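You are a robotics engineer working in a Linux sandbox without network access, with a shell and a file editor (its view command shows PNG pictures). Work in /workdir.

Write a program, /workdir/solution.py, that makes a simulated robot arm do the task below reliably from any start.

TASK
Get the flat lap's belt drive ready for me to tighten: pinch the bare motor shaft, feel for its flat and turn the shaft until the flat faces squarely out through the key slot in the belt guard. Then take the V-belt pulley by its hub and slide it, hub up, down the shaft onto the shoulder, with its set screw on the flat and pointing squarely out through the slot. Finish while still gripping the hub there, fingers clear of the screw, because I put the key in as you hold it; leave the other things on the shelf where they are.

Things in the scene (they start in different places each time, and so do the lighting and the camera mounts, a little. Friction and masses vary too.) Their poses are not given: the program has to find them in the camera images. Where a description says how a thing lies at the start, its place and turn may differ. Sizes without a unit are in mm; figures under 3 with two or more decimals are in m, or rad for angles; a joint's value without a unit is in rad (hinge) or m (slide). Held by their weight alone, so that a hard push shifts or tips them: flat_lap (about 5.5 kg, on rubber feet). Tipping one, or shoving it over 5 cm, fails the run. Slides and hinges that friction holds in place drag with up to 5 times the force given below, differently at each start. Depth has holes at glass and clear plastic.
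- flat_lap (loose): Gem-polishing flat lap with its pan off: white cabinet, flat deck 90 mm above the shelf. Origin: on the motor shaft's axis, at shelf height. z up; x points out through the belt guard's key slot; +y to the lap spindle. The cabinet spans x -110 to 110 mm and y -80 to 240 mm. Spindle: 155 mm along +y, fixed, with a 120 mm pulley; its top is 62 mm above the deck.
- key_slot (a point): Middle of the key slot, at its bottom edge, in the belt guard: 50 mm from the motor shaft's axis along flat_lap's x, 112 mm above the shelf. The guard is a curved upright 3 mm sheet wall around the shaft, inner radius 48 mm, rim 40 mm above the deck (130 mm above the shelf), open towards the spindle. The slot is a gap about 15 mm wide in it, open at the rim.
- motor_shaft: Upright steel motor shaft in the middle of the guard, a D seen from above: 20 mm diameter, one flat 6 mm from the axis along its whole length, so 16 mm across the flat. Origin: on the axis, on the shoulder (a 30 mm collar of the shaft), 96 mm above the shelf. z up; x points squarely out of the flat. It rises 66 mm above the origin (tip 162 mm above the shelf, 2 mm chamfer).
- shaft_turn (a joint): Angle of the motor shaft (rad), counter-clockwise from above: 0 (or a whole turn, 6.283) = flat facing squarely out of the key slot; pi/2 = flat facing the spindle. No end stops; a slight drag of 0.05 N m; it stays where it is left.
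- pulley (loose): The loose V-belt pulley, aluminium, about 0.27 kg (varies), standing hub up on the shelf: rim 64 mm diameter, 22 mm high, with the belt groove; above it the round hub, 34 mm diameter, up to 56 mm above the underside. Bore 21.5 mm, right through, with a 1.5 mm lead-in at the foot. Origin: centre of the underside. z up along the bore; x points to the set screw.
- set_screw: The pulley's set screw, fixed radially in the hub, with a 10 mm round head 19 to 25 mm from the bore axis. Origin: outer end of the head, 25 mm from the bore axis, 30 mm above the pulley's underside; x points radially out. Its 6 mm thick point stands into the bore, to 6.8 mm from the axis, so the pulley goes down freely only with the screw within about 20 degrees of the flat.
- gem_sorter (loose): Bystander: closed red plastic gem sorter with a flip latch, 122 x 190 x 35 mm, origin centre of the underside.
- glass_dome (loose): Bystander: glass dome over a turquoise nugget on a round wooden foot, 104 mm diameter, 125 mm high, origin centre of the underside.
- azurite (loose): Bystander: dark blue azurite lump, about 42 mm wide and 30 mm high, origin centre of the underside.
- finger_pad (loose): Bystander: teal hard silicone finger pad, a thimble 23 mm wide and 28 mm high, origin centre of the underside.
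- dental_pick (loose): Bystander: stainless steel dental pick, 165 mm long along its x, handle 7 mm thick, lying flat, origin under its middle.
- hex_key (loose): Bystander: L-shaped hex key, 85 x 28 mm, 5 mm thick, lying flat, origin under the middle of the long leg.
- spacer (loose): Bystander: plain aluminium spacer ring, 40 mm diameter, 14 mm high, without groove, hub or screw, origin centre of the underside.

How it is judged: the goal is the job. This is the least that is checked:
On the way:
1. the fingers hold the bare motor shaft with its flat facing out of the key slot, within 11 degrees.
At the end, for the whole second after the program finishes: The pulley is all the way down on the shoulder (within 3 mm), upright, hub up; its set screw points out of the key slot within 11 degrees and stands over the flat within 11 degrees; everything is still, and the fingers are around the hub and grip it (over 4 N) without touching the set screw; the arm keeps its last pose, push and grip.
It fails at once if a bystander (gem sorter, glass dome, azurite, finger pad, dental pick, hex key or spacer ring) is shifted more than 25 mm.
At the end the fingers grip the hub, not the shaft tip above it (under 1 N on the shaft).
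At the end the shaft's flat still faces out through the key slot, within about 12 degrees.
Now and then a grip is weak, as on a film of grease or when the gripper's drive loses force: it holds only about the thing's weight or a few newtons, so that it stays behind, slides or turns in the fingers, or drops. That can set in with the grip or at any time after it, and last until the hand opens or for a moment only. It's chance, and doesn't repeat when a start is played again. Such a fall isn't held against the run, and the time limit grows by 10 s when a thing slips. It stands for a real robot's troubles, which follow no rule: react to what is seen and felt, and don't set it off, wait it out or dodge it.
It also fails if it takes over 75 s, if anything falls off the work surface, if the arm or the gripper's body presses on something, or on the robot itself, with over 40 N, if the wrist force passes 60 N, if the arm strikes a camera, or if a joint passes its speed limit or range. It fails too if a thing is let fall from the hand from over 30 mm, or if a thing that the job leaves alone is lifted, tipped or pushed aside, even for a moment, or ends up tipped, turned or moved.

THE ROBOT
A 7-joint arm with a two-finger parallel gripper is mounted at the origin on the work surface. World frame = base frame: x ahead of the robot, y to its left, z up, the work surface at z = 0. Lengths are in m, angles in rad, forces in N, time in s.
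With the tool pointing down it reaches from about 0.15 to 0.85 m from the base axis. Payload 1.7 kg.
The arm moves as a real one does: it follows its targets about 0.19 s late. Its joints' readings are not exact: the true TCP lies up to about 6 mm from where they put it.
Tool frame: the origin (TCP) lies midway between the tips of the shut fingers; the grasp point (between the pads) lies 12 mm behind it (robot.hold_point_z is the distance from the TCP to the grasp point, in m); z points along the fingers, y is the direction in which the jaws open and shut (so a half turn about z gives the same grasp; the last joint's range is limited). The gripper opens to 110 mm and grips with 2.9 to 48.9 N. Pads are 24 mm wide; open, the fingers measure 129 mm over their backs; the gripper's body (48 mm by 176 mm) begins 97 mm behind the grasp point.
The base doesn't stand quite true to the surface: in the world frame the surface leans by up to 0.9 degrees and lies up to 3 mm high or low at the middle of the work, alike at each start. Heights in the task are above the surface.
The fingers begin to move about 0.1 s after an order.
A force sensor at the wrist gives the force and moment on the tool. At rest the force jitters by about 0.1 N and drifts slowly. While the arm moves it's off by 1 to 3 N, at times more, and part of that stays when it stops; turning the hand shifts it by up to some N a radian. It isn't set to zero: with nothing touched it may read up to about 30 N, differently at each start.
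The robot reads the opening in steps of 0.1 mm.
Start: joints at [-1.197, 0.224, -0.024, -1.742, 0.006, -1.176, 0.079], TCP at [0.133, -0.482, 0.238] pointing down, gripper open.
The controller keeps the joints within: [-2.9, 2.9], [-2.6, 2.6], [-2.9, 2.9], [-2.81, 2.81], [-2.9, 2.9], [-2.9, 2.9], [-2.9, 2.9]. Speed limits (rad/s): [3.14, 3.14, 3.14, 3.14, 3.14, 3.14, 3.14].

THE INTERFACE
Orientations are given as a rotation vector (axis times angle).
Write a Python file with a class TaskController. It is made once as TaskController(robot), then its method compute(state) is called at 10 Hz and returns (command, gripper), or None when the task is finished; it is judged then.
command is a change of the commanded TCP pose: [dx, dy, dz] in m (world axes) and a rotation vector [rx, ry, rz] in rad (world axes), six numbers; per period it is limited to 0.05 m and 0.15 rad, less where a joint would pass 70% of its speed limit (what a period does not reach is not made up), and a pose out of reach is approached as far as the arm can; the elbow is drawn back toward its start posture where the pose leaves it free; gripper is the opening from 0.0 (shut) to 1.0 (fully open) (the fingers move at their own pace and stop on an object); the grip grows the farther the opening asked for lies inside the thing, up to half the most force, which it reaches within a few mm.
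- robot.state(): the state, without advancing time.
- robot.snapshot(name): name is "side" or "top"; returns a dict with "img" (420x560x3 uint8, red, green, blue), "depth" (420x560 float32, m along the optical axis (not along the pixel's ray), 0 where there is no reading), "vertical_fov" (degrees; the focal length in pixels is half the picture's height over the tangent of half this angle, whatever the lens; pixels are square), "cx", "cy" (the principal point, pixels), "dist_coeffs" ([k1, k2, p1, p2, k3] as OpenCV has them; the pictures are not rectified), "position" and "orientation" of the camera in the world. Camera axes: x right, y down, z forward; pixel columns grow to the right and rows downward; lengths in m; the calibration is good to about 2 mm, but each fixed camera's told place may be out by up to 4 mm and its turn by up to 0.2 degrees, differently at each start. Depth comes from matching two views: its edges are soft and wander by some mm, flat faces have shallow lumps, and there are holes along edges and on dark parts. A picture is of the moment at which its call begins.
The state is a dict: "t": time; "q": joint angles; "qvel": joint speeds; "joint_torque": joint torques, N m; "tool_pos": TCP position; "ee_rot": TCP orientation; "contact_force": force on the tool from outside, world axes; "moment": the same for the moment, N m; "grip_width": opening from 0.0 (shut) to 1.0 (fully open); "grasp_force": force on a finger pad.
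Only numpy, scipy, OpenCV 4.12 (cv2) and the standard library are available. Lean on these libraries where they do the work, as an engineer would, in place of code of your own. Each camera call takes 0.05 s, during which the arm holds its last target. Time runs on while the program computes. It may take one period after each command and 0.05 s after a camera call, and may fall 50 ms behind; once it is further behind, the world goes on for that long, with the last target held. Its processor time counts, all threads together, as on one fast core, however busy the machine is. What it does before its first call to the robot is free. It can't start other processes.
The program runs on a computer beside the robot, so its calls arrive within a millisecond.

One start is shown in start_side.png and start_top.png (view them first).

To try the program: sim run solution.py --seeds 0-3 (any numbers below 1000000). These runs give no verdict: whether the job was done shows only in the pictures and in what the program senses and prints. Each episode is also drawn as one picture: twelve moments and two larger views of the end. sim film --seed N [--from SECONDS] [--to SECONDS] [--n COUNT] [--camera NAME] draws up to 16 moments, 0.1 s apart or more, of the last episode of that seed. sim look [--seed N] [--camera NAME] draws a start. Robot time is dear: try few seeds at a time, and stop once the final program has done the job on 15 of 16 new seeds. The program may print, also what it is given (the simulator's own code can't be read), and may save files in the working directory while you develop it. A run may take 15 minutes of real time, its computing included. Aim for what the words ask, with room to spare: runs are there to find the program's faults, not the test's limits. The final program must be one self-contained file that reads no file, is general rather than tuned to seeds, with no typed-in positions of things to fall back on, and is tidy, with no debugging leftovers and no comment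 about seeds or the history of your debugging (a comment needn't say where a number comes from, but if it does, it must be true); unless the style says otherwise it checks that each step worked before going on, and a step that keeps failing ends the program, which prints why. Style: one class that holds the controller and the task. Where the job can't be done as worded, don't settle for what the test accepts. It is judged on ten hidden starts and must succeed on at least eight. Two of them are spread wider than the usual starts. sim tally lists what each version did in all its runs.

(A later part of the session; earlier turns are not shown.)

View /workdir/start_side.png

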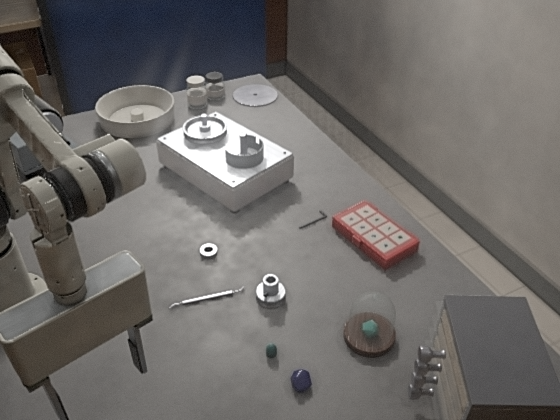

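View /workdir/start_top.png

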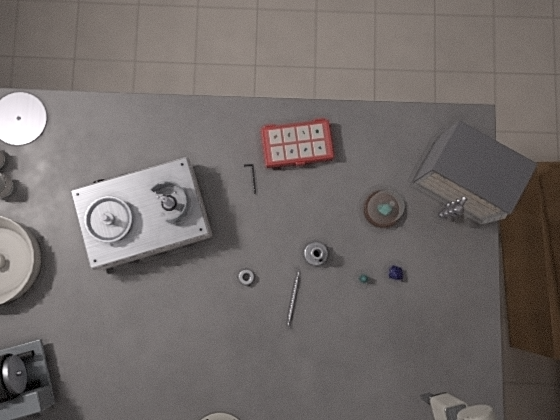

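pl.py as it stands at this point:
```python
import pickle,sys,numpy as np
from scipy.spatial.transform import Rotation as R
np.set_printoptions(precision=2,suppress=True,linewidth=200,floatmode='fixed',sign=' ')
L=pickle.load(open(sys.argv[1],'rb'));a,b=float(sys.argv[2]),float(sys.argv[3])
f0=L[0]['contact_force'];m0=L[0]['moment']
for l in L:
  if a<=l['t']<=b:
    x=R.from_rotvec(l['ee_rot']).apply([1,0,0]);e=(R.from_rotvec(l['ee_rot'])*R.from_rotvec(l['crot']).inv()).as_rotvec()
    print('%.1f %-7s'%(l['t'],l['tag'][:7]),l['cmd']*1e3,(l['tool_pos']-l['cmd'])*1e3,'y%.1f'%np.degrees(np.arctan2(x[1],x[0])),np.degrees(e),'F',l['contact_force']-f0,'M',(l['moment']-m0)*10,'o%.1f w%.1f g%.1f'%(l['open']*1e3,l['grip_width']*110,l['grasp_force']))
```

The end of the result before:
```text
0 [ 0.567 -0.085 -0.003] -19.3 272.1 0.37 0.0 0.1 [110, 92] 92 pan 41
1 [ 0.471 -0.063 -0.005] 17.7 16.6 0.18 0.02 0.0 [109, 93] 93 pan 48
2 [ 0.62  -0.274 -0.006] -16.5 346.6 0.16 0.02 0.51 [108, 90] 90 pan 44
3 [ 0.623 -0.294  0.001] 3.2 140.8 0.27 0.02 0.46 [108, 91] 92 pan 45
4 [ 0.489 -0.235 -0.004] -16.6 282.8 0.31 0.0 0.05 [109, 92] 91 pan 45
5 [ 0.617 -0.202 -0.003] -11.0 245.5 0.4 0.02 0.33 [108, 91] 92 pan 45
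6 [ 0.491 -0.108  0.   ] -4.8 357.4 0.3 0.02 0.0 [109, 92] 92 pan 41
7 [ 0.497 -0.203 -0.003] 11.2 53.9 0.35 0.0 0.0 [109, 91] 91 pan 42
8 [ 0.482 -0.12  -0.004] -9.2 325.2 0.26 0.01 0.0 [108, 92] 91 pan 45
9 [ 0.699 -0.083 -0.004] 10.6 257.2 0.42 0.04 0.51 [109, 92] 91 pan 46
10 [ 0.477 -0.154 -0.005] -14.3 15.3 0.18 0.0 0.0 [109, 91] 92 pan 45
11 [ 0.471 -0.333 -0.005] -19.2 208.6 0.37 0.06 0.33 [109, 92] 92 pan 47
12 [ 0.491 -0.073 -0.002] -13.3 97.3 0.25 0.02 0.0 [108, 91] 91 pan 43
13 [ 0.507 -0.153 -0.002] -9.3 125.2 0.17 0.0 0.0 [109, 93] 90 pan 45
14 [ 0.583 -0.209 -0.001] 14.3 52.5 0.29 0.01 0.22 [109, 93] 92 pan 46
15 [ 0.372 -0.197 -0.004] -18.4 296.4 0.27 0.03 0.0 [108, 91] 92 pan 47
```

```bash
cd /workdir; cat > inj.py <<'E'

_U=TaskController
class TaskController(_U):
    INSPECT=False
    phase='';left=None
    def _turn_shaft(s,a):
        s.phase='turn';s.t0=s.state['t'];yield from super()._turn_shaft(a);s.phase=''
    def _grip_hub(s):
        r=yield from super()._grip_hub();s.phase='carry';s.t0=s.state['t'];return r
    def _thread(s):
        s.phase='thread';s.t0=s.state['t']
        if CASE=='miss' and s.left is None: s.left=0;s.base=s.base+.0055*s._heading(s.yaw+np.pi)
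        return (yield from super()._thread())
    def compute(s,st):
        r=super().compute(st)
        if r is None: return r
        ph,dt,w,n={'shaft':('turn',.5,.0215,7),'behind':('carry',0.1,.035,6),'transit':('carry',2.3,.035,3),'hover':('thread',.6,.035,3),'threaded':('thread',2.8,.035,3),'miss':('x',0,0,0)}[CASE]
        if s.left is None and s.phase==ph and st['t']-s.t0>=dt: s.left=n;print('  INJECT',st['t'])
        if s.left: s.left-=1;return r[0],w/.11
        return r
E
i=12; for c in shaft behind transit hover miss; do (cat solution.py dbg_tail.py; echo "CASE='$c'"; cat inj.py) > inj_$c.py; echo == $c; sim run inj_$c.py --seeds $i | grep -v -E "resid|foot|close|1 run"; i=$((i+1)); done
```

```text
== shaft
seed 12: ran (47.48 s, 0.08 s of it while the program computed)
  peaks (forces smoothed over 0.04 s; joint_speed as a share of its limit): {'wrist_N': 19.76, 'joint_speed': 0.49}
  printed:
    log 14221337
      5.3 contact z159.7
      7.9 pinch 30.0 w18.97 M0.06 [-2.5 -0.7 -2.3]
      10.0 pinch 90.1 w16.78 M-0.15 [-1.7  2.8 -2.3]
      12.1 pinch 150.0 w19.34 M-0.03 [-2.3  3.3 -2.3]
      14.4 pinch 76.3 w15.57 M-0.06 [-2.2  3.5 -2.3]
     14.4 s  the flat is +104.2 degrees from the slot
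      INJECT 14.8833
     15.1 s  the shaft slipped in the fingers
      17.6 pinch -180.0 w19.34 M-0.00 [-3.6  2.  -2.3]
      19.6 pinch -124.7 w18.85 M0.04 [-3.4  2.1 -2.3]
      22.7 pinch 96.8 w15.57 M-0.10 [-3.2  3.9 -2.3]
     22.7 s  the flat is +84.2 degrees from the slot
      25.7 pinch -180.0 w15.57 M0.04 [-5.3  2.4 -2.3]
     25.7 s  the flat is -0.3 degrees from the slot
     34.3 s  the screw is felt +0.0 degrees from where it was seen
      44.3 contact z125.5
     44.8 s  the pulley is on the shoulder, its hub gripped with 24 N
      END t44.8 h-0.5 w33.3 g24.4 q7 0.57 F [-2.8 -0.5  9. ] xy [ 0.6 -0.4 -0.5]
seed 12 drawn, picture: /workdir/pics/film_63_12.png
== behind
seed 13: ran (64.33 s, 0.23 s of it while the program computed)
  peaks (forces smoothed over 0.04 s; joint_speed as a share of its limit): {'wrist_N': 14.7, 'joint_speed': 0.51}
  printed:
    log 3715398
      5.4 contact z159.6
      8.0 pinch 30.0 w18.61 M0.07 [-4.1 -1.5 -2.4]
      10.1 pinch 90.1 w17.64 M-0.18 [-3.6  1.3 -2.4]
      12.2 pinch 150.1 w19.34 M0.00 [-5.2  2.5 -2.4]
      14.6 pinch 67.7 w15.57 M-0.10 [-6.1  0.9 -2.4]
     14.6 s  the flat is -66.8 degrees from the slot
      17.3 pinch 0.0 w15.57 M0.09 [-6.9  2.7 -2.4]
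     17.3 s  the flat is -0.8 degrees from the slot
     26.2 s  the screw is felt +1.5 degrees from where it was seen
      INJECT 28.5
     29.8 s  the pulley is not fitted (dropped); looking again
     39.3 s  the pulley is not fitted (screw not felt where it was seen); looking again
     50.4 s  the screw is felt -0.4 degrees from where it was seen
      61.1 contact z124.2
     61.6 s  the pulley is on the shoulder, its hub gripped with 24 N
      END t61.6 h-1.9 w33.3 g24.4 q7 -2.59 F [ 1.1 -1.3  8. ] xy [ 0.5 -0.6 -1.9]
seed 13 drawn, picture: /workdir/pics/film_64_13.png
== transit
seed 14: ran (37.85 s, 0.15 s of it while the program computed)
  peaks (forces smoothed over 0.04 s; joint_speed as a share of its limit): {'wrist_N': 10.3, 'joint_speed': 0.4}
  printed:
    log 10535896
      5.4 contact z159.2
      8.0 pinch 30.1 w16.30 M0.09 [ 1.5  1.5 -2.8]
      10.1 pinch 90.0 w19.09 M-0.02 [ 1.7  0.8 -2.8]
      12.2 pinch 150.0 w19.34 M-0.01 [ 0.7  1.1 -2.8]
      14.4 pinch -141.3 w15.57 M-0.05 [ 1.4  2.  -2.8]
     14.4 s  the flat is +141.8 degrees from the slot
      19.2 pinch 0.0 w15.57 M0.09 [-1.   0.  -2.8]
     19.2 s  the flat is -0.7 degrees from the slot
     27.4 s  the screw is felt -2.2 degrees from where it was seen
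      INJECT 31.8917
     32.9 s  the pulley is not fitted (dropped); looking again
    Stopped at 35.7 s: the pulley is not seen standing hub up on the shelf or the deck
seed 14 drawn, picture: /workdir/pics/film_65_14.png
== hover
seed 15: ran (50.28 s, 0.07 s of it while the program computed)
  peaks (forces smoothed over 0.04 s; joint_speed as a share of its limit): {'wrist_N': 26.1, 'joint_speed': 0.52}
  printed:
    log 5313077
      5.1 contact z162.1
      7.7 pinch 30.0 w16.42 M-0.13 [0.7 0.1 0.1]
      9.8 pinch 90.0 w19.34 M-0.01 [0.8 0.4 0.1]
      11.9 pinch 150.1 w19.09 M0.03 [-0.2  1.5  0.1]
      13.9 pinch -161.0 w15.57 M0.10 [0.8 1.5 0.1]
     13.9 s  the flat is +160.1 degrees from the slot
      18.4 pinch 0.0 w15.57 M0.09 [-2.5  1.5  0.1]
     18.4 s  the flat is -0.9 degrees from the slot
     28.0 s  the screw is felt +3.7 degrees from where it was seen
      INJECT 33.775
     34.8 s  the pulley is not fitted (dropped); looking again
     37.6 s  the pulley has fallen onto the shaft
     40.7 s  the hand is +98.6 mm off its seat, gripping with 0 N; taking a new grip
      45.9 contact z117.9
     47.6 s  the pulley is on the shoulder, its hub gripped with 24 N
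      END t47.6 h0.3 w33.3 g24.4 q7 0.62 F [-0.6 -0.1 -2.3] xy [ 0.1 -0.3  0.3]
seed 15 drawn, picture: /workdir/pics/film_66_15.png
== miss
seed 16: ran (53.78 s, 0.18 s of it while the program computed)
  peaks (forces smoothed over 0.04 s; joint_speed as a share of its limit): {'wrist_N': 21.9, 'joint_speed': 0.5}
  printed:
    log 7410565
      5.1 contact z159.3
      7.7 pinch 30.1 w15.57 M-0.10 [ 4.6  2.  -2.7]
      9.8 pinch 90.2 w19.22 M-0.08 [ 5.2  7.4 -2.7]
      11.9 pinch 150.1 w19.34 M-0.03 [ 1.5 10.1 -2.7]
      14.0 pinch -150.7 w15.81 M0.15 [ 1.1  9.9 -2.7]
     14.0 s  the flat is +148.2 degrees from the slot
      18.7 pinch 0.0 w15.69 M0.10 [-1.6  8.1 -2.7]
     18.7 s  the flat is -1.8 degrees from the slot
     25.7 s  the pulley is not fitted (screw not felt where it was seen); looking again
     36.5 s  the screw is felt -0.7 degrees from where it was seen
      47.4 contact z127.1
     47.9 s  the hand is +1.3 mm off its seat, gripping with 24 N; taking a new grip
      49.4 contact z117.9
     51.1 s  the pulley is on the shoulder, its hub gripped with 24 N
      END t51.1 h0.3 w33.3 g24.4 q7 0.17 F [-0.3  0.1 -3.2] xy [ 0.  -0.3  0.3]
seed 16 drawn, picture: /workdir/pics/film_67_16.png
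```

```bash
cd /workdir; python3 pl.py data/run3715398.pkl 37.2 39.5 | cut -c1-190; echo; python3 pl.py data/run7410565.pkl 23.5 25.9 | cut -c1-190;echo; python3 pl.py data/run7410565.pkl 43.5 48 | cut -c1-190; sim film --seed 14 --from 31.6 --to 35 --n 12 --camera side
```

View /workdir/pics/film_65_14.png

```text
37.3         [ 492.63 -145.68   31.30] [ 0.13 -0.40 13.11] y7.2 [ 0.00 -0.04  0.00] F [ 2.04 -3.25  0.47] M [-3.12  2.21 -7.55] o56.0 w55.9 g0.0
37.4         [ 492.64 -145.65   26.63] [ 0.11 -0.40 13.14] y7.2 [ 0.00 -0.04  0.00] F [ 1.81 -3.71 -0.46] M [-2.99  2.24 -7.52] o56.0 w55.9 g0.0
37.5         [ 492.64 -145.62   21.96] [ 0.09 -0.39 13.16] y7.2 [ 0.00 -0.04  0.00] F [ 1.83 -3.97 -0.49] M [-3.16  2.21 -7.52] o56.0 w55.9 g0.0
37.6         [ 492.64 -145.62   21.96] [ 0.09 -0.36  8.51] y7.2 [ 0.00 -0.04  0.00] F [ 1.84 -2.33  0.28] M [-3.21  2.22 -7.65] o56.0 w55.9 g0.0
37.7         [ 492.64 -145.62   21.96] [ 0.03 -0.31  3.94] y7.2 [ 0.01 -0.03  0.00] F [ 2.70 -3.34 -0.04] M [-3.20  2.23 -7.50] o56.0 w55.9 g0.0
37.8         [ 492.64 -145.62   21.96] [-0.24 -0.23  1.16] y7.2 [ 0.02  0.01 -0.00] F [ 2.25 -3.17 -0.52] M [-3.08  2.15 -7.49] o56.0 w55.9 g0.0
37.9         [ 492.64 -145.62   21.96] [-0.19 -0.25  0.44] y7.2 [ 0.01 -0.01  0.00] F [ 1.99 -3.37 -0.07] M [-3.14  2.15 -7.55] o47.3 w55.9 g0.0
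38.0         [ 492.64 -145.62   21.96] [-0.31 -0.24  0.29] y7.2 [ 0.01 -0.01  0.00] F [ 2.02 -3.01 -0.20] M [-3.16  2.26 -7.54] o44.3 w55.9 g0.0
38.1         [ 492.64 -145.62   21.96] [-0.55 -0.18  0.15] y7.2 [ 0.01  0.00  0.00] F [ 1.85 -3.58  0.09] M [-3.00  2.14 -7.55] o41.3 w49.1 g0.0
38.2         [ 492.64 -145.62   21.96] [-0.76 -0.14  0.02] y7.2 [ 0.01  0.02  0.00] F [ 2.39 -3.21 -0.17] M [-3.08  2.25 -7.55] o38.3 w44.9 g0.0
38.3         [ 492.64 -145.62   21.96] [-0.51 -0.30  0.08] y7.2 [ 0.00  0.00 -0.00] F [ 1.99 -3.73 -0.27] M [-3.79  2.34 -7.51] o0.0 w41.8 g0.2
38.4         [ 492.64 -145.62   21.96] [-0.22 -0.41  0.20] y7.2 [-0.00 -0.02 -0.01] F [ 1.86 -3.61 -0.02] M [-2.90  3.06 -7.42] o0.0 w39.2 g24.5
38.5         [ 492.64 -145.62   21.96] [-0.10 -0.51  0.23] y7.2 [-0.01 -0.04 -0.03] F [ 2.62 -5.90  0.47] M [-6.69  1.63 -7.53] o0.0 w34.8 g1.8
38.6         [ 492.64 -145.62   21.96] [ 0.43 -0.22  0.21] y7.3 [-0.00 -0.10  0.02] F [ 2.20 -2.08 -2.12] M [-1.07  3.15 -7.44] o0.0 w23.1 g20.5
38.7         [ 492.64 -145.62   21.96] [ 0.44 -0.14  0.16] y7.3 [ 0.00 -0.09  0.01] F [ 2.94 -3.41 -1.43] M [-3.16  1.18 -7.59] o0.0 w8.6 g24.5
38.8         [ 492.64 -145.62   21.96] [ 0.28 -0.22  0.16] y7.2 [-0.00 -0.08  0.00] F [ 2.61 -3.34 -0.64] M [-2.72  1.69 -7.51] o56.0 w8.6 g24.5
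38.9         [ 492.64 -145.62   21.96] [ 0.19 -0.24  0.16] y7.2 [-0.00 -0.07  0.00] F [ 2.48 -3.40 -1.09] M [-2.86  1.64 -7.53] o56.0 w8.6 g24.5
39.0         [ 492.64 -145.62   21.96] [ 0.11 -0.36  0.26] y7.2 [-0.01 -0.05 -0.00] F [ 2.29 -3.26  0.02] M [-3.10  2.20 -7.44] o56.0 w18.6 g0.0
39.1         [ 492.64 -145.62   21.96] [ 0.13 -0.39  0.31] y7.2 [-0.01 -0.06 -0.00] F [ 2.22 -3.44  0.01] M [-3.18  2.17 -7.53] o56.0 w33.8 g0.0
39.2         [ 492.64 -145.62   21.96] [ 0.10 -0.36  0.29] y7.2 [-0.00 -0.05 -0.00] F [ 2.04 -3.35  0.07] M [-3.08  2.25 -7.52] o56.0 w49.7 g0.0
39.3         [ 492.64 -145.66   27.53] [ 0.08 -0.30 -5.30] y7.2 [-0.00 -0.05 -0.00] F [ 2.22 -3.38  0.08] M [-3.30  2.27 -7.47] o56.0 w55.2 g0.0
39.4         [ 492.63 -145.73   38.66] [  0.00  -0.20 -16.38] y7.2 [ 0.00 -0.03 -0.00] F [ 2.27 -3.26 -0.31] M [-3.09  2.24 -7.43] o56.0 w55.9 g0.0
39.5         [ 492.63 -145.84   55.36] [ -0.73   0.08 -31.55] y7.2 [ 0.04  0.13 -0.00] F [ 1.62 -3.52 -1.01] M [-3.17  2.19 -7.49] o56.0 w55.9 g0.0

23.5         [ 483.71 -250.10   35.96] [ 0.01 -0.36 13.02] y5.1 [ 0.00 -0.02  0.00] F [ 3.48  2.86  0.75] M [-2.14 -2.13  2.95] o56.0 w55.9 g0.0
23.6         [ 483.70 -250.08   31.29] [ 0.03 -0.37 13.06] y5.1 [ 0.00 -0.02  0.00] F [ 4.05  3.09  0.59] M [-2.05 -2.17  3.00] o56.0 w55.9 g0.0
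23.7         [ 483.70 -250.05   26.63] [ 0.05 -0.37 13.11] y5.1 [ 0.00 -0.03  0.00] F [ 4.04  3.12 -0.03] M [-2.08 -2.27  3.06] o56.0 w55.9 g0.0
23.8         [ 483.69 -250.03   21.96] [ 0.07 -0.37 13.14] y5.1 [ 0.00 -0.03  0.00] F [ 3.24  3.33  0.75] M [-2.02 -2.32  3.01] o56.0 w55.9 g0.0
23.9         [ 483.69 -250.03   21.96] [ 0.08 -0.35  8.50] y5.1 [ 0.00 -0.04  0.00] F [ 4.06  2.96  0.53] M [-2.05 -2.25  3.02] o56.0 w55.9 g0.0
24.0         [ 483.69 -250.03   21.96] [ 0.02 -0.31  3.93] y5.1 [ 0.01 -0.03  0.00] F [ 3.87  2.42  0.54] M [-2.14 -2.20  3.07] o56.0 w55.9 g0.0
24.1         [ 483.69 -250.03   21.96] [-0.22 -0.18  1.15] y5.1 [ 0.02  0.01 -0.00] F [ 3.25  3.60 -0.28] M [-2.13 -2.13  3.03] o56.0 w55.9 g0.0
24.2         [ 483.69 -250.03   21.96] [-0.05 -0.27  0.49] y5.1 [ 0.01 -0.02  0.00] F [ 3.65  3.03  0.38] M [-2.19 -2.21  3.02] o47.3 w55.9 g0.0
24.3         [ 483.69 -250.03   21.96] [ 0.05 -0.32  0.45] y5.1 [-0.00 -0.04 -0.00] F [ 3.54  3.18  0.05] M [-2.15 -2.14  2.93] o44.3 w55.9 g0.0
24.4         [ 483.69 -250.03   21.96] [ 0.03 -0.31  0.41] y5.1 [-0.00 -0.05 -0.00] F [ 3.70  3.18  0.48] M [-2.17 -2.06  2.94] o41.3 w49.1 g0.0
24.5         [ 483.69 -250.03   21.96] [-0.04 -0.27  0.32] y5.1 [-0.00 -0.04 -0.00] F [ 3.47  3.18  0.14] M [-2.07 -2.14  2.96] o38.3 w44.9 g0.0
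24.6         [ 483.69 -250.03   21.96] [-0.11 -0.41  0.25] y5.1 [-0.01 -0.04  0.00] F [ 3.58  2.68  0.69] M [-3.56 -2.34  3.02] o0.0 w41.8 g0.3
24.7         [ 483.69 -250.03   21.96] [-0.10 -0.28  0.26] y5.1 [-0.01 -0.04  0.00] F [ 3.14  3.60  2.00] M [-2.49 -1.28  2.79] o0.0 w39.9 g24.5
24.8         [ 483.69 -250.03   21.96] [-0.12 -0.28  0.26] y5.1 [-0.01 -0.04  0.01] F [ 3.80  3.27  1.31] M [-3.28 -2.62  3.00] o0.0 w39.9 g24.5
24.9         [ 483.69 -250.03   21.96] [-0.64 -0.15  0.00] y5.1 [ 0.02  0.03  0.01] F [ 0.95  3.61 -1.56] M [-6.06  5.73  2.53] o0.0 w29.4 g10.8
25.0         [ 483.69 -250.03   21.96] [-0.49  0.13 -0.13] y5.1 [ 0.05  0.02 -0.03] F [ 3.82  3.31 -0.07] M [-2.04 -2.33  2.99] o0.0 w4.7 g0.0
25.1         [ 483.69 -250.03   21.96] [-0.40  0.09 -0.07] y5.1 [ 0.04  0.01 -0.01] F [ 3.60  3.22  0.12] M [-2.10 -2.14  2.98] o0.0 w0.6 g0.0
25.2         [ 483.69 -250.03   21.96] [-0.25 -0.11  0.07] y5.1 [ 0.02 -0.00 -0.00] F [ 3.35  3.37  0.02] M [-2.08 -2.13  2.96] o56.0 w0.5 g0.0
25.3         [ 483.69 -250.03   21.96] [-0.15 -0.28  0.18] y5.1 [-0.00 -0.01  0.01] F [ 3.39  3.18  0.22] M [-2.07 -2.14  2.90] o56.0 w0.5 g0.0
25.4         [ 483.69 -250.03   21.96] [-0.07 -0.31  0.25] y5.1 [-0.00 -0.02  0.01] F [ 3.56  3.02  0.19] M [-2.06 -2.08  2.98] o56.0 w10.3 g0.0
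25.5         [ 483.69 -250.03   21.96] [ 0.03 -0.33  0.28] y5.1 [-0.01 -0.04  0.01] F [ 3.62  3.23  0.22] M [-2.09 -2.11  3.02] o56.0 w25.7 g0.0
25.6         [ 483.69 -250.03   21.96] [ 0.04 -0.32  0.21] y5.1 [-0.00 -0.04  0.00] F [ 3.49  3.05  0.24] M [-2.07 -2.11  2.97] o56.0 w41.6 g0.0
25.7         [ 483.70 -250.06   27.54] [ 0.04 -0.29 -5.38] y5.1 [-0.00 -0.04  0.00] F [ 3.73  3.19  0.02] M [-2.12 -2.24  2.98] o56.0 w53.8 g0.0
25.8         [ 483.71 -250.12   38.69] [  0.08  -0.25 -16.49] y5.1 [-0.00 -0.04  0.00] F [ 3.23  3.17 -0.09] M [-2.11 -1.96  2.99] o56.0 w55.7 g0.0

43.6         [ 585.13   51.62  199.78] [ 0.10 -0.33  7.13] y-0.3 [-0.00 -0.05  0.00] F [ 3.61  2.73 -2.80] M [-1.95 -1.89  2.78] o0.0 w33.3 g24.4
43.7         [ 585.12   51.63  197.33] [ 0.09 -0.33  7.09] y-0.3 [-0.00 -0.04  0.00] F [ 3.61  3.17 -3.00] M [-1.89 -1.86  2.76] o0.0 w33.3 g24.4
43.8         [ 585.12   51.64  194.87] [ 0.08 -0.33  7.07] y-0.3 [-0.00 -0.04  0.00] F [ 3.29  3.31 -3.17] M [-1.97 -1.88  2.76] o0.0 w33.3 g24.4
43.9         [ 585.11   51.66  192.41] [ 0.08 -0.33  7.06] y-0.3 [-0.00 -0.04  0.00] F [ 3.89  2.86 -3.04] M [-1.92 -1.94  2.76] o0.0 w33.3 g24.4
44.0         [ 585.11   51.67  189.96] [ 0.07 -0.33  7.06] y-0.3 [-0.00 -0.04  0.00] F [ 3.39  2.46 -3.34] M [-1.97 -1.96  2.78] o0.0 w33.3 g24.4
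44.1         [ 585.11   51.68  187.50] [ 0.07 -0.33  7.06] y-0.3 [-0.00 -0.04  0.00] F [ 3.41  3.43 -3.51] M [-1.97 -1.89  2.87] o0.0 w33.3 g24.4
44.2         [ 585.10   51.69  185.04] [ 0.07 -0.33  7.06] y-0.3 [-0.00 -0.04  0.00] F [ 2.77  2.28 -3.51] M [-2.06 -1.95  2.86] o0.0 w33.3 g24.4
44.3         [ 585.10   51.71  182.59] [ 0.11 -0.33  7.18] y-0.3 [-0.00 -0.05  0.00] F [ 2.93  2.63  0.63] M [-1.00 -1.30  2.89] o0.0 w33.3 g24.4
44.4         [ 585.10   51.72  180.13] [ 1.34  0.37  7.95] y-0.2 [ 0.06 -0.24  0.02] F [ 4.89  4.35 -0.43] M [ 1.96 -6.39  2.86] o0.0 w33.3 g24.4
44.5         [ 585.09   51.73  177.67] [ 1.96  0.73  8.48] y-0.2 [ 0.07 -0.34  0.06] F [ 6.69  4.67 -0.68] M [  2.12 -10.89   2.97] o0.0 w33.3 g24.4
44.6         [ 585.09   51.74  175.22] [ 2.03  0.75  7.89] y-0.2 [ 0.09 -0.35  0.05] F [ 9.38  5.63 -0.20] M [  3.97 -15.59   2.96] o0.0 w33.3 g24.4
44.7         [ 585.09   51.76  172.76] [ 2.24  0.76  7.86] y-0.2 [ 0.09 -0.36  0.06] F [ 9.34  5.15 -0.86] M [  3.82 -15.86   3.00] o0.0 w33.3 g24.4
44.8         [ 585.08   51.77  170.30] [ 2.37  0.75  7.94] y-0.2 [ 0.09 -0.38  0.06] F [ 9.70  4.91 -0.53] M [  3.76 -16.07   2.90] o0.0 w33.3 g24.4
44.9         [ 585.08   51.78  167.85] [ 2.47  0.73  8.00] y-0.2 [ 0.08 -0.40  0.06] F [ 8.97  5.37 -0.26] M [  3.77 -16.46   3.01] o0.0 w33.3 g24.4
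45.0         [ 585.07   51.80  165.39] [ 2.57  0.72  8.06] y-0.2 [ 0.08 -0.41  0.06] F [ 9.36  5.77  0.05] M [  3.54 -16.67   2.98] o0.0 w33.3 g24.4
45.1         [ 585.07   51.81  162.94] [ 2.67  0.69  8.12] y-0.2 [ 0.08 -0.42  0.05] F [ 9.59  5.50 -0.88] M [  3.45 -16.97   2.95] o0.0 w33.3 g24.4
45.2         [ 585.07   51.82  160.48] [ 2.76  0.67  8.17] y-0.2 [ 0.08 -0.44  0.05] F [10.19  5.93 -0.23] M [  3.39 -17.23   2.93] o0.0 w33.3 g24.4
45.3         [ 585.06   51.83  158.02] [ 2.84  0.64  8.22] y-0.2 [ 0.08 -0.45  0.05] F [ 9.79  4.85 -0.38] M [  3.23 -17.46   3.08] o0.0 w33.3 g24.4
45.4         [ 585.06   51.85  155.57] [ 2.93  0.62  8.24] y-0.2 [ 0.08 -0.46  0.05] F [ 9.98  4.90 -0.30] M [  3.20 -17.68   2.87] o0.0 w33.3 g24.4
45.5         [ 585.06   51.86  153.11] [ 3.18  0.55  8.45] y-0.2 [ 0.07 -0.50  0.06] F [ 9.95  5.16  1.17] M [  2.57 -18.01   2.99] o0.0 w33.3 g24.4
45.6         [ 585.05   51.87  150.65] [ 3.71  0.24  8.59] y-0.2 [ 0.04 -0.57  0.05] F [12.07  4.38 -0.50] M [  1.11 -21.16   2.91] o0.0 w33.3 g24.4
45.7         [ 585.05   51.88  148.20] [ 4.03  0.01  8.59] y-0.2 [ 0.03 -0.61  0.04] F [12.40  4.33 -0.73] M [  0.99 -22.09   2.99] o0.0 w33.3 g24.4
45.8         [ 585.05   51.90  145.74] [ 4.09 -0.01  8.59] y-0.2 [ 0.04 -0.62  0.04] F [12.27  4.36 -0.53] M [  0.77 -22.11   2.89] o0.0 w33.3 g24.4
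45.9         [ 585.04   51.91  143.28] [ 4.10 -0.00  8.59] y-0.2 [ 0.04 -0.62  0.04] F [12.33  4.43 -0.45] M [  0.83 -22.12   2.84] o0.0 w33.3 g24.4
46.0         [ 585.04   51.92  140.83] [ 4.11  0.00  8.60] y-0.2 [ 0.04 -0.62  0.04] F [12.95  4.18 -1.14] M [  0.75 -21.99   2.89] o0.0 w33.3 g24.4
46.1         [ 585.04   51.93  138.37] [ 4.11  0.01  8.60] y-0.2 [ 0.04 -0.62  0.04] F [12.53  4.62 -0.82] M [  0.78 -22.02   2.83] o0.0 w33.3 g24.4
46.2         [ 585.03   51.95  135.91] [ 4.12  0.01  8.60] y-0.2 [ 0.04 -0.62  0.04] F [12.36  4.25 -0.73] M [  0.75 -21.89   2.85] o0.0 w33.3 g24.4
46.3         [ 585.03   51.96  133.46] [ 4.12  0.02  8.60] y-0.2 [ 0.04 -0.62  0.04] F [12.30  4.08 -0.72] M [  0.76 -21.79   2.97] o0.0 w33.3 g24.4
46.4         [ 585.02   51.97  131.00] [ 4.13  0.02  8.60] y-0.2 [ 0.04 -0.62  0.04] F [12.33  4.16 -0.78] M [  0.66 -21.78   2.95] o0.0 w33.3 g24.4
46.5         [ 585.02   51.99  128.54] [ 4.13  0.03  8.60] y-0.2 [ 0.04 -0.62  0.04] F [12.00  4.99 -0.21] M [  0.78 -21.78   2.92] o0.0 w33.3 g24.4
46.6         [ 585.02   52.00  126.09] [ 4.14  0.03  8.60] y-0.2 [ 0.04 -0.61  0.04] F [ 12.68   4.79   0.09] M [  0.72 -21.60   2.96] o0.0 w33.3 g24.4
46.7         [ 585.01   52.01  123.63] [ 4.14  0.03  8.60] y-0.2 [ 0.04 -0.61  0.05] F [12.41  4.18 -0.45] M [  0.62 -21.69   2.83] o0.0 w33.3 g24.4
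46.8         [ 585.01   52.02  121.18] [ 4.14  0.04  8.60] y-0.2 [ 0.04 -0.61  0.05] F [12.29  4.46 -0.91] M [  0.70 -21.55   2.94] o0.0 w33.3 g24.4
46.9         [ 585.01   52.04  118.72] [ 4.14  0.03  8.60] y-0.2 [ 0.03 -0.61  0.05] F [12.35  4.45 -0.40] M [  0.68 -21.49   2.88] o0.0 w33.3 g24.4
47.0         [ 585.00   52.05  116.26] [ 4.14  0.03  8.60] y-0.2 [ 0.03 -0.61  0.05] F [12.57  4.57 -0.78] M [  0.56 -21.41   2.84] o0.0 w33.3 g24.4
47.1         [ 585.01   52.01  123.58] [ 4.44 -0.07  0.69] y-0.2 [ 0.02 -0.67  0.03] F [  8.08   4.59  15.61] M [  3.05 -12.11   2.63] o0.0 w33.3 g24.4
47.2         [ 585.01   52.01  123.41] [ 4.79 -0.13  0.69] y-0.2 [ 0.02 -0.74  0.02] F [  5.91   4.53  22.79] M [ 4.77 -6.72  2.79] o0.0 w33.3 g24.4
47.3         [ 585.01   52.01  123.62] [ 4.44 -0.07  0.69] y-0.2 [ 0.03 -0.71  0.02] F [  8.62   4.49  12.53] M [  2.81 -12.72   2.63] o0.0 w33.3 g24.4
47.4         [ 585.01   52.01  123.62] [ 4.28 -0.01  0.86] y-0.2 [ 0.03 -0.68  0.03] F [ 11.44   4.41   5.01] M [  1.68 -18.82   2.69] o0.0 w33.3 g24.4
47.5         [ 585.01   52.01  123.62] [ 4.21  0.03  0.96] y-0.2 [ 0.04 -0.68  0.04] F [ 13.21   4.26   1.24] M [  1.24 -21.96   2.81] o0.0 w33.3 g24.4
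47.6         [ 585.01   52.01  123.62] [ 4.16  0.05  1.02] y-0.2 [ 0.04 -0.68  0.04] F [13.89  4.26 -1.44] M [  0.95 -24.09   2.73] o0.0 w33.3 g24.4
47.7         [ 585.01   52.01  123.62] [ 4.16  0.05  1.02] y-0.2 [ 0.04 -0.68  0.05] F [13.88  4.21 -1.39] M [  0.77 -24.04   2.86] o0.0 w33.3 g24.4
47.8         [ 585.01   52.01  123.62] [ 4.15  0.05  1.02] y-0.2 [ 0.04 -0.68  0.05] F [13.98  4.35 -1.63] M [  0.78 -24.28   2.76] o0.0 w33.3 g24.4
47.9         [ 585.02   51.99  126.65] [ 4.15  0.07 -2.01] y-0.2 [ 0.04 -0.68  0.05] F [14.17  4.40 -1.46] M [  0.82 -24.21   2.83] o0.0 w33.3 g24.4
48.0         [ 585.02   51.99  126.65] [ 4.14  0.07 -1.98] y-0.2 [ 0.04 -0.68  0.05] F [14.50  4.39 -2.57] M [  0.67 -24.91   2.87] o46.0 w33.3 g24.4
picture: /workdir/pics/part_0_14.png
```

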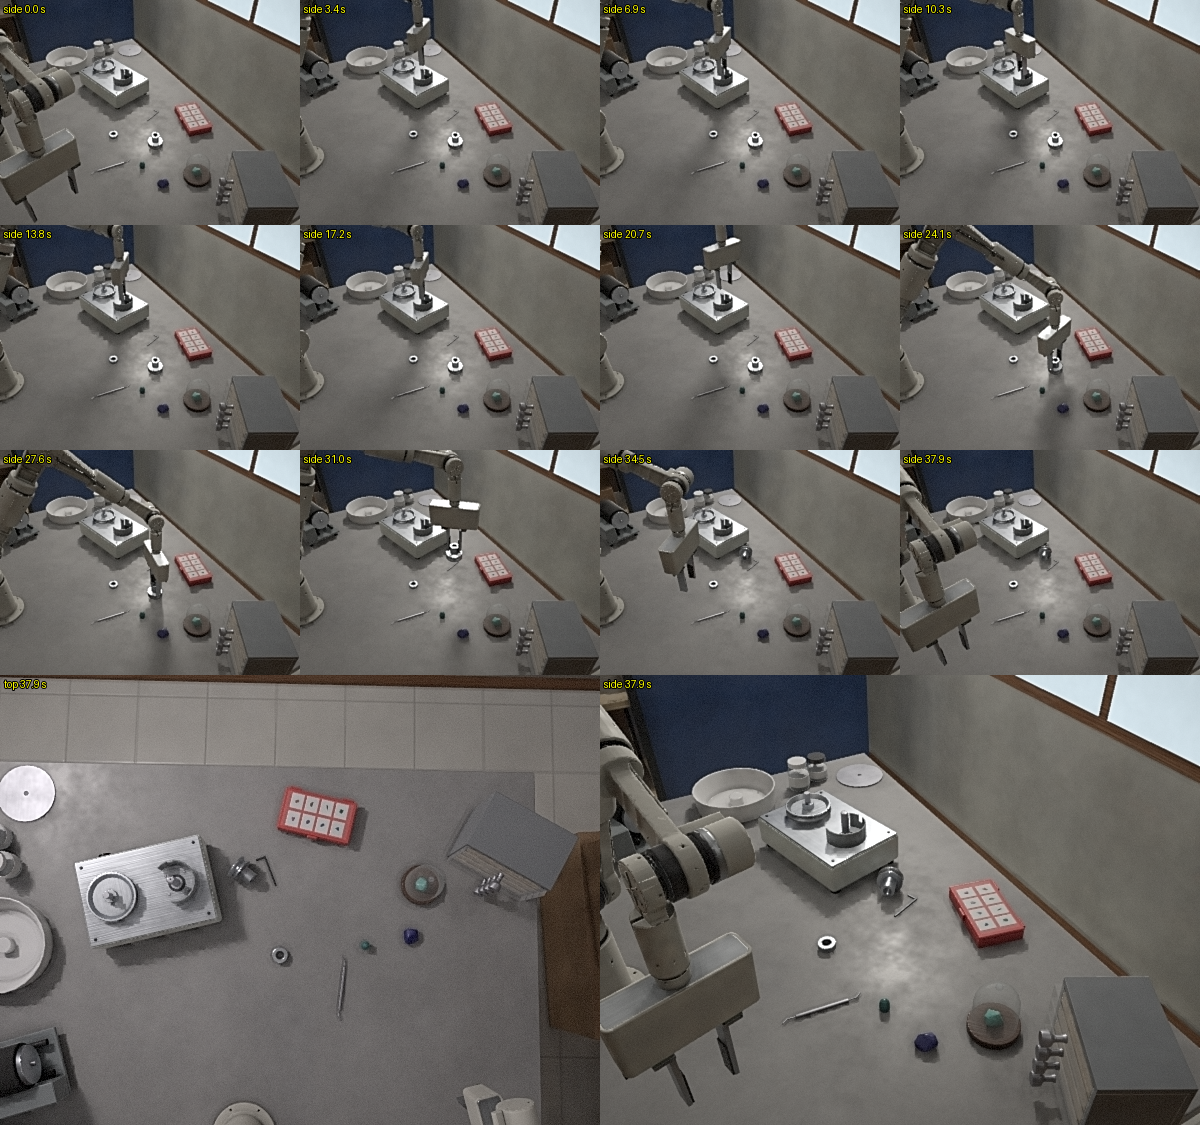

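```bash
cd /workdir; cat > e9.py <<'E'

_T=TaskController
class TaskController(_T):
    def _set_flat(s):
        s.opening = WIDE_OPENING;yield from s._wait(5);yield from s._lower(s.base + PINCH_Z * s.up, speed=0.05, limit=10.0)
        for o in(-np.pi/3,0,np.pi/3): yield from s._pinch(s.slot_yaw+o)
        yield from s._open(WIDE_OPENING)
    def _confirm_seat(s): yield from s._wait(1)
    def _fit_pulley(s,seen,screw):
        foot=seen+s.base-s.lap;print('screw',np.degrees(screw))
        for k,deg in enumerate((30,-30,-38,38,22,-22,-30,30)):
            j=screw+np.radians(deg);n=s._heading(j)
            p=foot+.004*n+.005*np.sign(deg)*s._heading(j-np.pi/2)+.026*s.up;y=s._within_reach(j-np.pi/2,foot,np.pi)
            if k==0: yield from s._travel(p+.042*s.up,y);yield from s._settle();yield from s._lower(p,.05,8)
            else: yield from s._move(p,y)
            yield from s._settle();o=[];s.opening=.046;yield from s._wait(2)
            while s.state['grasp_force']<3 and s.opening>.035:
                s.opening-=.0006;yield from s._step();o.append('%.1f:%.2f/%.1f'%(s.opening*1e3,s._width()*1e3,s.state['grasp_force']))
            for _ in range(4):
                yield from s._step();o.append('%.1f:%.2f/%.1f'%(s.opening*1e3,s._width()*1e3,s.state['grasp_force']))
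            print(deg,*o[-7:]);yield from s._open(WIDE_OPENING)
        return 'on the shaft'
E
cat solution.py e9.py > exp.py; sim run exp.py --seeds 2,5,8 | grep -v drawn
```

```text
seed 2: ran (41.4 s, 0.1 s of it while the program computed)
  peaks (forces smoothed over 0.04 s; joint_speed as a share of its limit): {'wrist_N': 17.38, 'joint_speed': 0.52}
  printed:
    screw 346.63633125361554
    30 40.6:41.23/0.0 40.0:40.74/0.5 39.4:40.14/3.3 39.4:39.65/9.5 39.4:39.65/9.9 39.4:39.65/9.9 39.4:39.65/9.9
    -30 40.6:41.35/0.4 40.0:40.74/0.6 39.4:40.14/3.1 39.4:39.65/9.1 39.4:39.65/9.5 39.4:39.65/9.6 39.4:39.65/9.6
    -38 38.8:39.53/0.4 38.2:38.92/1.5 37.6:38.43/5.2 37.6:37.95/11.3 37.6:37.83/11.8 37.6:37.83/11.8 37.6:37.83/11.8
    38 38.8:39.53/0.3 38.2:38.92/1.1 37.6:38.43/5.4 37.6:37.95/11.9 37.6:37.95/12.3 37.6:37.95/12.3 37.6:37.95/12.4
    22 41.2:41.84/0.3 40.6:41.35/1.3 40.0:40.87/6.9 40.0:40.38/15.5 40.0:40.38/16.0 40.0:40.38/16.0 40.0:40.38/16.0
    -22 41.2:41.84/0.3 40.6:41.35/1.5 40.0:40.87/7.8 40.0:40.38/16.9 40.0:40.38/17.5 40.0:40.38/17.5 40.0:40.38/17.5
    -30 40.6:41.23/0.0 40.0:40.74/0.4 39.4:40.14/3.4 39.4:39.65/9.7 39.4:39.65/10.1 39.4:39.65/10.1 39.4:39.65/10.1
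    30 40.6:41.23/0.0 40.0:40.74/0.4 39.4:40.14/3.0 39.4:39.65/9.0 39.4:39.65/9.4 39.4:39.65/9.5 39.4:39.65/9.5
     40.1 s  the pulley is on the shoulder, its hub gripped with 0 N
seed 5: ran (41.59 s, 0.09 s of it while the program computed)
  peaks (forces smoothed over 0.04 s; joint_speed as a share of its limit): {'wrist_N': 13.33, 'joint_speed': 0.48}
  printed:
    screw 325.21362946171865
    30 40.6:41.23/0.2 40.0:40.74/2.0 39.4:40.26/7.8 39.4:39.77/16.5 39.4:39.77/17.0 39.4:39.77/17.0 39.4:39.77/17.0
    -30 40.0:40.74/0.2 39.4:40.14/0.4 38.8:39.53/4.0 38.8:39.04/10.6 38.8:39.04/11.0 38.8:39.04/11.1 38.8:39.04/11.1
    -38 38.2:38.92/0.3 37.6:38.31/1.1 37.0:37.83/4.6 37.0:37.34/10.5 37.0:37.22/10.9 37.0:37.22/11.0 37.0:37.22/11.0
    38 39.4:40.14/0.3 38.8:39.53/2.0 38.2:39.04/6.9 38.2:38.55/14.4 38.2:38.55/14.8 38.2:38.55/14.9 38.2:38.55/14.8
    22 41.8:42.45/0.2 41.2:41.84/0.2 40.6:41.35/4.0 40.6:40.99/12.7 40.6:40.87/13.1 40.6:40.87/13.2 40.6:40.87/13.2
    -22 41.2:41.84/0.2 40.6:41.23/0.3 40.0:40.74/3.9 40.0:40.26/11.4 40.0:40.26/11.9 40.0:40.26/12.0 40.0:40.26/12.0
    -30 40.0:40.74/0.0 39.4:40.14/0.7 38.8:39.53/3.7 38.8:39.04/10.0 38.8:39.04/10.5 38.8:39.04/10.6 38.8:39.04/10.6
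    30 40.6:41.23/0.3 40.0:40.74/2.5 39.4:40.26/8.8 39.4:39.89/17.8 39.4:39.77/18.3 39.4:39.77/18.2 39.4:39.77/18.2
     40.3 s  the pulley is on the shoulder, its hub gripped with 0 N
seed 8: ran (42.16 s, 0.06 s of it while the program computed)
  peaks (forces smoothed over 0.04 s; joint_speed as a share of its limit): {'wrist_N': 16.83, 'joint_speed': 0.4}
  printed:
    screw 53.85677066648522
    30 40.0:40.74/0.3 39.4:40.14/2.4 38.8:39.65/7.9 38.8:39.16/15.9 38.8:39.16/16.4 38.8:39.16/16.5 38.8:39.16/16.5
    -30 40.6:41.23/0.3 40.0:40.74/0.3 39.4:40.14/4.5 39.4:39.77/11.8 39.4:39.65/12.3 39.4:39.65/12.4 39.4:39.65/12.4
    -38 38.8:39.53/0.4 38.2:38.92/2.4 37.6:38.43/7.2 37.6:37.95/14.3 37.6:37.95/14.7 37.6:37.95/14.8 37.6:37.95/14.8
    38 38.8:39.53/0.3 38.2:38.92/1.6 37.6:38.43/5.7 37.6:37.95/12.2 37.6:37.95/12.6 37.6:37.95/12.7 37.6:37.95/12.7
    22 41.2:41.84/0.3 40.6:41.35/1.5 40.0:40.87/7.5 40.0:40.38/16.6 40.0:40.38/17.0 40.0:40.38/17.0 40.0:40.38/17.0
    -22 41.2:41.84/0.3 40.6:41.35/2.7 40.0:40.87/10.3 40.0:40.50/20.3 40.0:40.50/20.8 40.0:40.50/20.8 40.0:40.50/20.8
    -30 40.6:41.23/0.0 40.0:40.74/0.9 39.4:40.14/5.2 39.4:39.77/12.5 39.4:39.65/13.0 39.4:39.65/13.0 39.4:39.65/13.0
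    30 40.0:40.74/0.5 39.4:40.14/3.0 38.8:39.65/9.1 38.8:39.28/17.5 38.8:39.16/17.9 38.8:39.16/18.0 38.8:39.16/18.0
     40.9 s  the pulley is on the shoulder, its hub gripped with 0 N
3 run
```

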